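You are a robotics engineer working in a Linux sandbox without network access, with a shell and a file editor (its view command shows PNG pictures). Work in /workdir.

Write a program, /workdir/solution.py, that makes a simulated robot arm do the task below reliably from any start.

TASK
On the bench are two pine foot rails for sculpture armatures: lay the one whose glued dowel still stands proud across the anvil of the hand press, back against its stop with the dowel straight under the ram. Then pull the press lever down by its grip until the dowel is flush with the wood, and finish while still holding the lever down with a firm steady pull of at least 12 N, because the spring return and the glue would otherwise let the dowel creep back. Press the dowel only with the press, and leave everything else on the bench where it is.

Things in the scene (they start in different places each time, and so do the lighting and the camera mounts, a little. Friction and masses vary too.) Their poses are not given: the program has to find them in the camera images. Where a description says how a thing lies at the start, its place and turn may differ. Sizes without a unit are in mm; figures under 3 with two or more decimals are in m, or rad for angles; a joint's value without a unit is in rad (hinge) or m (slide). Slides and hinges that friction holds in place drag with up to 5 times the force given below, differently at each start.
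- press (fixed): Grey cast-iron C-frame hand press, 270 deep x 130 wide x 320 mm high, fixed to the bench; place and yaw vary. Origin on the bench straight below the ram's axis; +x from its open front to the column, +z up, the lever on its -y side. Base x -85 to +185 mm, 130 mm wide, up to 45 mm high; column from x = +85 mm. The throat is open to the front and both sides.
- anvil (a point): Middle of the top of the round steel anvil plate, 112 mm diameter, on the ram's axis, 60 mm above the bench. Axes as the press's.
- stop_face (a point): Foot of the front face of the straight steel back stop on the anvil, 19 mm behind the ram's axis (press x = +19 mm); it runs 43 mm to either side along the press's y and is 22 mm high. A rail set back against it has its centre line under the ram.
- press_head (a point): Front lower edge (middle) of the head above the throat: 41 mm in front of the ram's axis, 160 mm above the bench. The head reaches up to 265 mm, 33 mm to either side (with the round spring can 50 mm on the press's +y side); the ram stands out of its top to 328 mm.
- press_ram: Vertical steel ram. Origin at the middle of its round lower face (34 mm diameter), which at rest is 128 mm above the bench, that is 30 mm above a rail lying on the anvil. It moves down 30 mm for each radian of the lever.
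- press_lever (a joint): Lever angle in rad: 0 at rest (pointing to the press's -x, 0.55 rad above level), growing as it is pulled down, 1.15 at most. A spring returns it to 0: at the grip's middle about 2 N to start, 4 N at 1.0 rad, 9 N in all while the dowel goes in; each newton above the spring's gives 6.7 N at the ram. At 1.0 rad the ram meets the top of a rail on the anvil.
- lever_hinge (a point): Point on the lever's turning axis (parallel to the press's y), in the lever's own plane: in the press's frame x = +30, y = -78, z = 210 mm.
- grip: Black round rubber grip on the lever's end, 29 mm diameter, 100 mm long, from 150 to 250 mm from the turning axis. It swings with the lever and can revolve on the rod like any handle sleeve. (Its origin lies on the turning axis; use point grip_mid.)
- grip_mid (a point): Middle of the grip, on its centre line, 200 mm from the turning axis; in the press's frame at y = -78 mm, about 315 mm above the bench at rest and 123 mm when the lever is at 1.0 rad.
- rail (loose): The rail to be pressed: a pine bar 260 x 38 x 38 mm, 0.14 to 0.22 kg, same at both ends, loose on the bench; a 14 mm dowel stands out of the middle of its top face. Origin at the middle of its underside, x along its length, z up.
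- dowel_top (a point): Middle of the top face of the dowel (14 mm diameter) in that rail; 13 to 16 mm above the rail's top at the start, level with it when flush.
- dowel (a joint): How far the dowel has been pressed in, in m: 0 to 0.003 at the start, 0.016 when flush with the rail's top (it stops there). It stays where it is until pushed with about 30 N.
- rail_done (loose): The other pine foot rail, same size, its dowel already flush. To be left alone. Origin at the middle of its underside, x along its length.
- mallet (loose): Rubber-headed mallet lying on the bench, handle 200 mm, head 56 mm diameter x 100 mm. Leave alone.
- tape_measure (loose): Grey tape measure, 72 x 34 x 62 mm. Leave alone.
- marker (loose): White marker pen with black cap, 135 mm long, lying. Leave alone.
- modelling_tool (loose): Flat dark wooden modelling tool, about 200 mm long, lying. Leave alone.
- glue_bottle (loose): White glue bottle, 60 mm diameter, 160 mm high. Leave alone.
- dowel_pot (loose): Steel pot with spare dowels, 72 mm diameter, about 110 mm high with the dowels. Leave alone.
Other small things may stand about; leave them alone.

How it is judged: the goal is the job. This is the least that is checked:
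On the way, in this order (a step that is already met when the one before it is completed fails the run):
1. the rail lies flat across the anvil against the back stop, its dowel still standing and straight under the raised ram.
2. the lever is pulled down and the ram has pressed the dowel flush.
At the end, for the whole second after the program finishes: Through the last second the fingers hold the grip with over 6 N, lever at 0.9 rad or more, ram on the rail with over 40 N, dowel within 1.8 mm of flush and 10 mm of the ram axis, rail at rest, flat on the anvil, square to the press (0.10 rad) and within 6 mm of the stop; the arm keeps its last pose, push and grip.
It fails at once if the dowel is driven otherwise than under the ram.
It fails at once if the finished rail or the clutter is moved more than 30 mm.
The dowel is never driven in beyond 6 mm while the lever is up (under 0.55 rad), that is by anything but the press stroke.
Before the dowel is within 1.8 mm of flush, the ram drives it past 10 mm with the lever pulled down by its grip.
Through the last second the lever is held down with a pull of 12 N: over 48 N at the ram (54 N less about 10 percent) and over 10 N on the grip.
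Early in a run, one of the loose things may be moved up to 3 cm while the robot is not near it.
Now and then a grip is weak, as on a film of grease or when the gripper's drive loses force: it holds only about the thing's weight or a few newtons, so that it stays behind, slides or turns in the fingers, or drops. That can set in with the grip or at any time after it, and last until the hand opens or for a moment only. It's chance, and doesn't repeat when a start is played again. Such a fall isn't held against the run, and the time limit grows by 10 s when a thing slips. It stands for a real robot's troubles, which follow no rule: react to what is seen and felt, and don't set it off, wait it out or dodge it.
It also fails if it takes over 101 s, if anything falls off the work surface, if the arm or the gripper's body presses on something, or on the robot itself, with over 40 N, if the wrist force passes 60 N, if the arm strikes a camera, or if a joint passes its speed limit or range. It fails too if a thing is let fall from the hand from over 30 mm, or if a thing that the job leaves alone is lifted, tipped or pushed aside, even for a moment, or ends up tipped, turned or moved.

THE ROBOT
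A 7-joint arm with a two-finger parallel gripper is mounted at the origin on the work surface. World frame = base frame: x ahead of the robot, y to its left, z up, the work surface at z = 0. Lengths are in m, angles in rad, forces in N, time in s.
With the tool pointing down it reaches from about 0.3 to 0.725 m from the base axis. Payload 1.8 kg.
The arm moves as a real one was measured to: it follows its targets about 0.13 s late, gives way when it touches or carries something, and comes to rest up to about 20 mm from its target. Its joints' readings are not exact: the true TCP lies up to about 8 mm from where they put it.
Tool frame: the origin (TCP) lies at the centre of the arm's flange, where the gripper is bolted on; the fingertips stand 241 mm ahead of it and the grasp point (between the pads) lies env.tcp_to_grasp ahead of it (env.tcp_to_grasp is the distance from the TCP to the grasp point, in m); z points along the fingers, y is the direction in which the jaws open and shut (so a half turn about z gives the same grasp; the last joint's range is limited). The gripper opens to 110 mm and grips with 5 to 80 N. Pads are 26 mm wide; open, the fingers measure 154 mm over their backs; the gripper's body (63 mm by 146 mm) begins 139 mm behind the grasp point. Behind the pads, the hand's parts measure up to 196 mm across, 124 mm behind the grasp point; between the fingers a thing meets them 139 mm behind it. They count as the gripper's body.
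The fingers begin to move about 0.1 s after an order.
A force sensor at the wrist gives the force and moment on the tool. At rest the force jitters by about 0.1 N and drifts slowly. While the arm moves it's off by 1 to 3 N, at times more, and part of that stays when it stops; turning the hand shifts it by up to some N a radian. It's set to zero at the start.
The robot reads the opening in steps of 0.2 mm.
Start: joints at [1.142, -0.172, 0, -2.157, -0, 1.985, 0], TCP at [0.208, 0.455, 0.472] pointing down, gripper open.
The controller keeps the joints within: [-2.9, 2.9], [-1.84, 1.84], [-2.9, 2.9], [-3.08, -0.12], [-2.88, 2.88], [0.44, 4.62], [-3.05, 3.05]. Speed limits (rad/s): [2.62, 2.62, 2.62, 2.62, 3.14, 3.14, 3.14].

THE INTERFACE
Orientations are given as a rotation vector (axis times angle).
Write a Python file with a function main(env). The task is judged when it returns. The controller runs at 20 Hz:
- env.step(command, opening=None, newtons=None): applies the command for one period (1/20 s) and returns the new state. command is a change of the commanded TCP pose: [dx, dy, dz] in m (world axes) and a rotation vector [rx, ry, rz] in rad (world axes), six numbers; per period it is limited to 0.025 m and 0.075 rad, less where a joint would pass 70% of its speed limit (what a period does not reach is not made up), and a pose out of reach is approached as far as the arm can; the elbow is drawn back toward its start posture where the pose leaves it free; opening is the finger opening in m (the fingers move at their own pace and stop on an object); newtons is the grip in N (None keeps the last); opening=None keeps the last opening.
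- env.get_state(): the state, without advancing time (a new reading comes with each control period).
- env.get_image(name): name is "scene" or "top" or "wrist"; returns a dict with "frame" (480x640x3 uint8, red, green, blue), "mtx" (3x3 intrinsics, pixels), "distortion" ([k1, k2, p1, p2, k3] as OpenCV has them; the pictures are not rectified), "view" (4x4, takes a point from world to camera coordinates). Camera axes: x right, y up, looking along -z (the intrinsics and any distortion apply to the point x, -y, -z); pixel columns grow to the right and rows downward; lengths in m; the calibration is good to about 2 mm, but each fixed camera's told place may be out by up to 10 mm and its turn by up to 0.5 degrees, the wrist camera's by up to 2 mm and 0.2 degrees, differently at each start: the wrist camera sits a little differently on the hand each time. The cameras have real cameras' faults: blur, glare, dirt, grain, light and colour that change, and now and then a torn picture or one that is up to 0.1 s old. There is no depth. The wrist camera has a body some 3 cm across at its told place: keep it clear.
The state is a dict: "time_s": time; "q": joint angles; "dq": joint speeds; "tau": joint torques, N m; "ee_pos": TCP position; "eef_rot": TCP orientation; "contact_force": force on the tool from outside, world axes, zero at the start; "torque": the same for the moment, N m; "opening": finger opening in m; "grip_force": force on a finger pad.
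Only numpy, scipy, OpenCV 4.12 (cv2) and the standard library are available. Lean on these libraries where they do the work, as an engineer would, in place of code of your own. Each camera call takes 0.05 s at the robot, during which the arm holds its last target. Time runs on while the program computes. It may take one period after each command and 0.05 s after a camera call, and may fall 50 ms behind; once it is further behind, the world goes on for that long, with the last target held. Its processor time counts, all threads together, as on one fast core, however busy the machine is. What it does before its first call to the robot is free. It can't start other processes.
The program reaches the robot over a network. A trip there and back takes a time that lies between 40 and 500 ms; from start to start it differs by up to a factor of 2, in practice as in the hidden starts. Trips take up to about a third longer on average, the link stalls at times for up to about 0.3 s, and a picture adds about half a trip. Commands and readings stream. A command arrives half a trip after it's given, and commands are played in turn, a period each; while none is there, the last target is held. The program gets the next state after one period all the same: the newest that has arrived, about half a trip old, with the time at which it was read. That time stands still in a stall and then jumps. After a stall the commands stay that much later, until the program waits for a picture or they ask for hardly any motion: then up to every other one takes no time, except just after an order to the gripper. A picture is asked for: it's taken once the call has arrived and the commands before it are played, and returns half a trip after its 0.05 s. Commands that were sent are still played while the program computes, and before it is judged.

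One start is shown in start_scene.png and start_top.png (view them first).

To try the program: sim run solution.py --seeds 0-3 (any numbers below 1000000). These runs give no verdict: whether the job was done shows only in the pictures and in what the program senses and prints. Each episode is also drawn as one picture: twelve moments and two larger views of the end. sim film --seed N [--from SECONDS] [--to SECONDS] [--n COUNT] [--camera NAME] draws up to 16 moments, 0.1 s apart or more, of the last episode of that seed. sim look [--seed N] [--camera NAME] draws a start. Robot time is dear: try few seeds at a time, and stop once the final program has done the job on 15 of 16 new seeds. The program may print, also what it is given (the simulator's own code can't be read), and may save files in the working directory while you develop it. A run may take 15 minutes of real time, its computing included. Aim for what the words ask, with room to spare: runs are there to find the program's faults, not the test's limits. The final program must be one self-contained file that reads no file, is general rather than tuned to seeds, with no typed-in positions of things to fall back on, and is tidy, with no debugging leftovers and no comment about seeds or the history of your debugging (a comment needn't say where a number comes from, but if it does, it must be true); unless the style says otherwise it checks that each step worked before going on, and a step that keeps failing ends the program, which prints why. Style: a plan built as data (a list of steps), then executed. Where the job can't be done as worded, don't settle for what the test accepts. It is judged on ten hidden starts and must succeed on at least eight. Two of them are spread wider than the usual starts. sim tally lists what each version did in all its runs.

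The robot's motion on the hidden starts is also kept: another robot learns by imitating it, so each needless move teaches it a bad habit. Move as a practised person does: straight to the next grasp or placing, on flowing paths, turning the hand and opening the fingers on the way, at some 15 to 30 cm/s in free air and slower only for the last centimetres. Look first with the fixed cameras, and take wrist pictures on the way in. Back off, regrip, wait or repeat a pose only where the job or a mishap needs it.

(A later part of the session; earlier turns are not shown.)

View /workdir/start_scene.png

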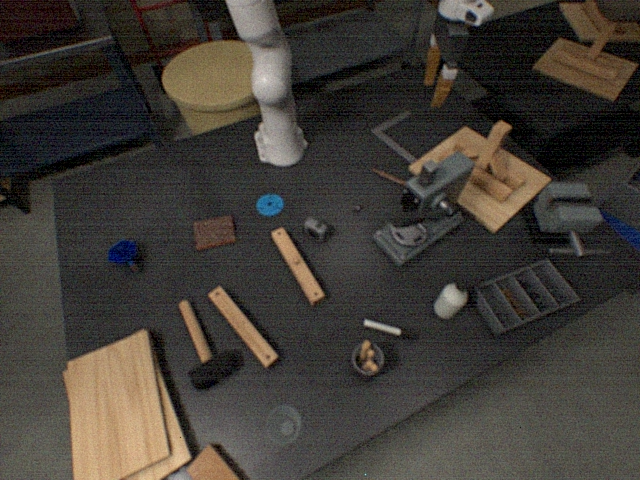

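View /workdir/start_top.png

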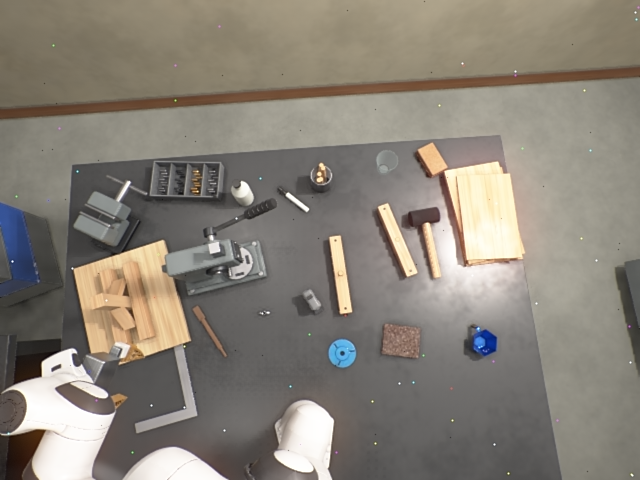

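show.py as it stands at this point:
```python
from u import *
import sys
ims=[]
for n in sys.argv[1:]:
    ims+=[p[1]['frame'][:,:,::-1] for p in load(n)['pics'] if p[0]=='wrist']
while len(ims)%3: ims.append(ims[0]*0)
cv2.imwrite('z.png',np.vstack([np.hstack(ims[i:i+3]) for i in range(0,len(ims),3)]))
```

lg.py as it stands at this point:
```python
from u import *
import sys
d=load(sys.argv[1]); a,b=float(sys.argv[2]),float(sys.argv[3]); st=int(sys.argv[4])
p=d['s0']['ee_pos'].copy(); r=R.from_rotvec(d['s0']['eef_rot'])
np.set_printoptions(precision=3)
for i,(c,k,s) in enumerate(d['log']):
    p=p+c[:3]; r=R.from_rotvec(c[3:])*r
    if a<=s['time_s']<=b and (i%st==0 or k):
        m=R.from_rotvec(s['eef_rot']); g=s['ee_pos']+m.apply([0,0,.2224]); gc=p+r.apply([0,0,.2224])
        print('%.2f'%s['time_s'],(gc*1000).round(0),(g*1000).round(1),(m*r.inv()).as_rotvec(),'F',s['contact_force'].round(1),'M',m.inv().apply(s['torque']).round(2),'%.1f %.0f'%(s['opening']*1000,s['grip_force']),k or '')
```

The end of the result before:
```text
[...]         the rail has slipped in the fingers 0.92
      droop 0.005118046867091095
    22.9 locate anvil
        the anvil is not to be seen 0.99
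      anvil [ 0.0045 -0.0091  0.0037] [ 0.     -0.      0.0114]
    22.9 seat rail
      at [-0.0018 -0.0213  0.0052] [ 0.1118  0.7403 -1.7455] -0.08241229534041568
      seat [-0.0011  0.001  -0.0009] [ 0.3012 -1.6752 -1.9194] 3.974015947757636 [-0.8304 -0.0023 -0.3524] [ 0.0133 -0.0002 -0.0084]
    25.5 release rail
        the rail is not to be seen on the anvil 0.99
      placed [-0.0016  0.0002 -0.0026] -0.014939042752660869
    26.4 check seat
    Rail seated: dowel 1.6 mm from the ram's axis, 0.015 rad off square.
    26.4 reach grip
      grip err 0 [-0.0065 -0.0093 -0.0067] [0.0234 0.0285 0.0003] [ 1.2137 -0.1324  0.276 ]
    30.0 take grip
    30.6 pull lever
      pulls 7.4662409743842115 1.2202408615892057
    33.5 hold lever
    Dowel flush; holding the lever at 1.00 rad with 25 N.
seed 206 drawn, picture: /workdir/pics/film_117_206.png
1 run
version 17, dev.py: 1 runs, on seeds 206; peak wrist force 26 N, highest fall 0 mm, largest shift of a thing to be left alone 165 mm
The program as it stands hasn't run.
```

```bash
cd /workdir && python3 show.py k206; sim film --seed 206 --from 9.4 --to 16.9 --n 16 --camera wrist; sim film --seed 206 --from 9.4 --to 16.9 --n 16 --camera scene; python3 lg.py k206 9.2 16 3
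```

View /workdir/z.png

View /workdir/pics/part_64_206.png

```text
picture: /workdir/pics/part_64_206.png
picture: /workdir/pics/part_65_206.png
9.21 [ 491. -300.  130.] [ 502.5 -313.7   53.5] [-0.01   0.011  0.047] F [ 0.8  1.7 -3.3] M [ 0.03 -0.87 -0.02] 35.7 75 
9.38 [ 476. -278.  144.] [ 504.5 -312.8   90.9] [-0.01   0.011  0.098] F [ 2.   0.4 -0.9] M [-0.05 -0.68 -0.01] 35.7 75 
9.53 [ 462. -255.  154.] [ 503.1 -309.4  115.5] [-0.005  0.003  0.127] F [ 0.8 -0.1 -0.4] M [-0.18 -0.76  0.  ] 35.7 75 
9.60 [ 454. -238.  158.] [ 500.3 -304.   124.3] [-0.003  0.001  0.14 ] F [ 1.7 -0.5 -1.1] M [-0.16 -0.77  0.01] 35.7 75 {'newtons': 5}
9.65 [ 450. -230.  159.] [ 497.4 -298.6  128.6] [-0.     0.001  0.141] F [ 1.  -0.7 -1.4] M [-0.19 -0.77  0.01] 35.7 75 
9.79 [ 438. -202.  160.] [ 484.8 -277.   137.2] [0.012 0.01  0.141] F [ 1.1  0.4 -1.9] M [-0.1  -0.8   0.01] 35.7 75 
9.97 [ 427. -173.  158.] [ 468.1 -243.2  148. ] [0.024 0.016 0.123] F [ 0.4  1.  -2. ] M [-0.03 -0.65  0.01] 37.8 5 
10.12 [ 416. -144.  154.] [ 455.2 -215.9  152. ] [0.027 0.017 0.119] F [-0.9  0.2 -0.5] M [-0.31 -0.66  0.09] 37.8 5 
10.28 [ 406. -115.  150.] [ 441.  -183.7  151.1] [0.029 0.019 0.111] F [ 0.6  0.  -0.5] M [-0.24 -0.58  0.03] 37.8 5 
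10.31 [ 402. -106.  148.] [ 439.  -179.3  150.7] [0.029 0.02  0.117] F [-0.3  1.3 -1.3] M [-0.15 -0.56  0.01] 37.8 5 {'newtons': 75}
10.43 [396. -86. 145.] [ 430.4 -159.   148.6] [0.029 0.021 0.112] F [ 0.5  1.2 -1.5] M [-0.18 -0.47  0.06] 37.8 5 
11.92 [389. -68. 141.] [394.5 -68.1 141.6] [-0.01   0.007  0.02 ] F [0.3 0.2 2. ] M [0.05 0.08 0.04] 35.7 75 
12.06 [384. -79. 139.] [394.5 -68.1 141.6] [-0.019  0.006  0.028] F [0.3 0.2 1.9] M [0.07 0.1  0.02] 35.7 75 
12.22 [377. -99. 138.] [394.4 -68.4 141.6] [-0.024  0.005  0.032] F [0.9 1.5 1.7] M [ 0.49  0.23 -0.06] 35.7 75 
12.35 [ 370. -121.  137.] [392.9 -71.8 141.1] [-0.019  0.005  0.021] F [0.5 2.  2.4] M [ 0.63  0.4  -0.09] 35.7 75 
12.48 [ 363. -142.  136.] [389.7 -82.4 140.6] [-0.006  0.001  0.007] F [1.  2.5 1.5] M [ 0.59  0.35 -0.11] 35.7 75 
12.67 [ 357. -163.  136.] [ 382.2 -105.9  139.7] [ 0.012 -0.007 -0.01 ] F [0.4 0.8 1.9] M [ 0.3   0.13 -0.1 ] 35.7 75 
12.79 [ 352. -182.  136.] [ 376.5 -121.9  139.2] [ 0.023 -0.015 -0.019] F [-0.1  0.4  1.7] M [ 0.22 -0.08 -0.08] 35.7 75 
12.90 [ 349. -194.  136.] [ 370.9 -136.1  138.9] [ 0.027 -0.022 -0.024] F [-0.4  0.5 -0.8] M [ 0.18 -0.24 -0.09] 35.7 75 
13.10 [ 348. -201.  136.] [ 359.5 -162.   138.1] [ 0.02  -0.028 -0.021] F [1.1 0.7 1.1] M [ 0.24 -0.06 -0.07] 35.7 75 
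13.27 [ 349. -205.  136.] [ 352.5 -179.2  138.2] [ 0.012 -0.034 -0.018] F [ 1.  -0.5  0.5] M [ 0.2  -0.2  -0.04] 35.7 75 
13.31 [ 350. -206.  135.] [ 351.5 -182.5  138.2] [ 0.01  -0.035 -0.017] F [-0.   0.1  1. ] M [ 0.23 -0.19 -0.05] 35.7 75 {'newtons': 10}
13.41 [ 352. -206.  128.] [ 350.6 -188.2  138.4] [ 0.005 -0.036 -0.015] F [0.6 1.1 1. ] M [ 0.31 -0.15 -0.09] 35.7 75 
13.55 [ 353. -206.  113.] [ 351.4 -193.3  138.6] [-0.    -0.037 -0.012] F [ 1.1  0.9 -0.2] M [ 0.05 -0.45  0.01] 37.4 10 
13.71 [ 352. -206.   99.] [ 351.6 -195.6  135.5] [ 0.001 -0.025 -0.01 ] F [0.3 0.9 0.1] M [ 0.01 -0.35  0.01] 37.4 10 
13.85 [ 352. -207.   85.] [ 351.  -196.8  127.8] [ 0.003 -0.011 -0.008] F [-0.3  1.2  0.9] M [ 0.15 -0.38 -0.01] 37.4 10 
13.99 [ 352. -209.   70.] [ 350.9 -200.5  116.2] [-0.     0.004 -0.006] F [-0.4  0.2  0.2] M [ 0.17 -0.32 -0.03] 37.4 10 
14.16 [ 352. -209.   56.] [ 349.5 -205.6   99.4] [-0.009  0.02  -0.003] F [ 0.7  0.8 -0.8] M [ 0.12 -0.35 -0.03] 37.4 10 
14.29 [ 353. -207.   42.] [ 348.9 -207.8   85.9] [-0.012  0.026 -0.002] F [-0.4  0.5  0.2] M [ 0.11 -0.37 -0.01] 37.4 10 
14.46 [ 354. -205.   34.] [ 349.6 -208.7   69.8] [-0.009  0.021 -0.002] F [ 0.1 -0.8 -0.2] M [ 0.03 -0.4   0.01] 37.4 10 
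14.60 [ 354. -203.   30.] [ 351.  -207.4   56.5] [-0.003  0.012 -0.002] F [ 0.8  0.5 -0.7] M [-0.04 -0.4   0.02] 37.4 10 
14.77 [ 354. -203.   29.] [ 352.2 -204.7   42.5] [ 0.005  0.003 -0.003] F [-0.2 -1.1 -0.9] M [-0.07 -0.41  0.04] 37.4 10 
14.92 [ 354. -203.   29.] [ 352.4 -202.7   33.9] [ 0.005  0.005 -0.003] F [ 0.6 -0.1 -0.7] M [-0.09 -0.42  0.05] 37.4 10 
15.01 [ 354. -203.   29.] [ 352.7 -202.2   31.3] [ 0.003  0.006 -0.003] F [-1.8  0.9 10. ] M [ 0.26 -0.5   0.02] 37.4 10 {'opening': 0.058}
15.06 [ 354. -203.   29.] [ 353.5 -202.5   31.6] [ 0.001  0.004 -0.002] F [ 0.8  0.2 -0.2] M [-0.05 -0.42 -0.01] 37.4 10 
15.08 [ 354. -203.   29.] [ 353.5 -202.4   31.6] [ 0.001  0.004 -0.002] F [ 0.4  0.6 -0.4] M [-0.02 -0.51  0.02] 37.4 10 
15.36 [ 354. -203.   30.] [ 353.5 -202.4   31.6] [ 0.001  0.004 -0.002] F [ 0.5  0.8 -0.2] M [ 0.06 -0.51 -0.01] 42.1 0 
15.48 [ 350. -205.   43.] [ 353.5 -202.4   31.6] [ 0.003  0.001 -0.001] F [0.5 0.5 0. ] M [ 0.04 -0.5  -0.01] 56.8 0 
15.66 [ 343. -206.   68.] [ 353.5 -202.4   31.5] [ 0.004 -0.001 -0.001] F [0.5 0.6 0. ] M [ 0.04 -0.5   0.  ] 57.9 0 
15.82 [ 337. -206.   93.] [ 353.5 -202.4   31.6] [ 0.005 -0.002 -0.001] F [0.5 0.5 0. ] M [ 0.03 -0.49 -0.01] 58.1 0 
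15.95 [ 331. -207.  114.] [ 352.6 -203.5   31.8] [0.001 0.001 0.006] F [-0.   0.8  0. ] M [ 0.05 -0.43 -0.  ] 58.1 0
```

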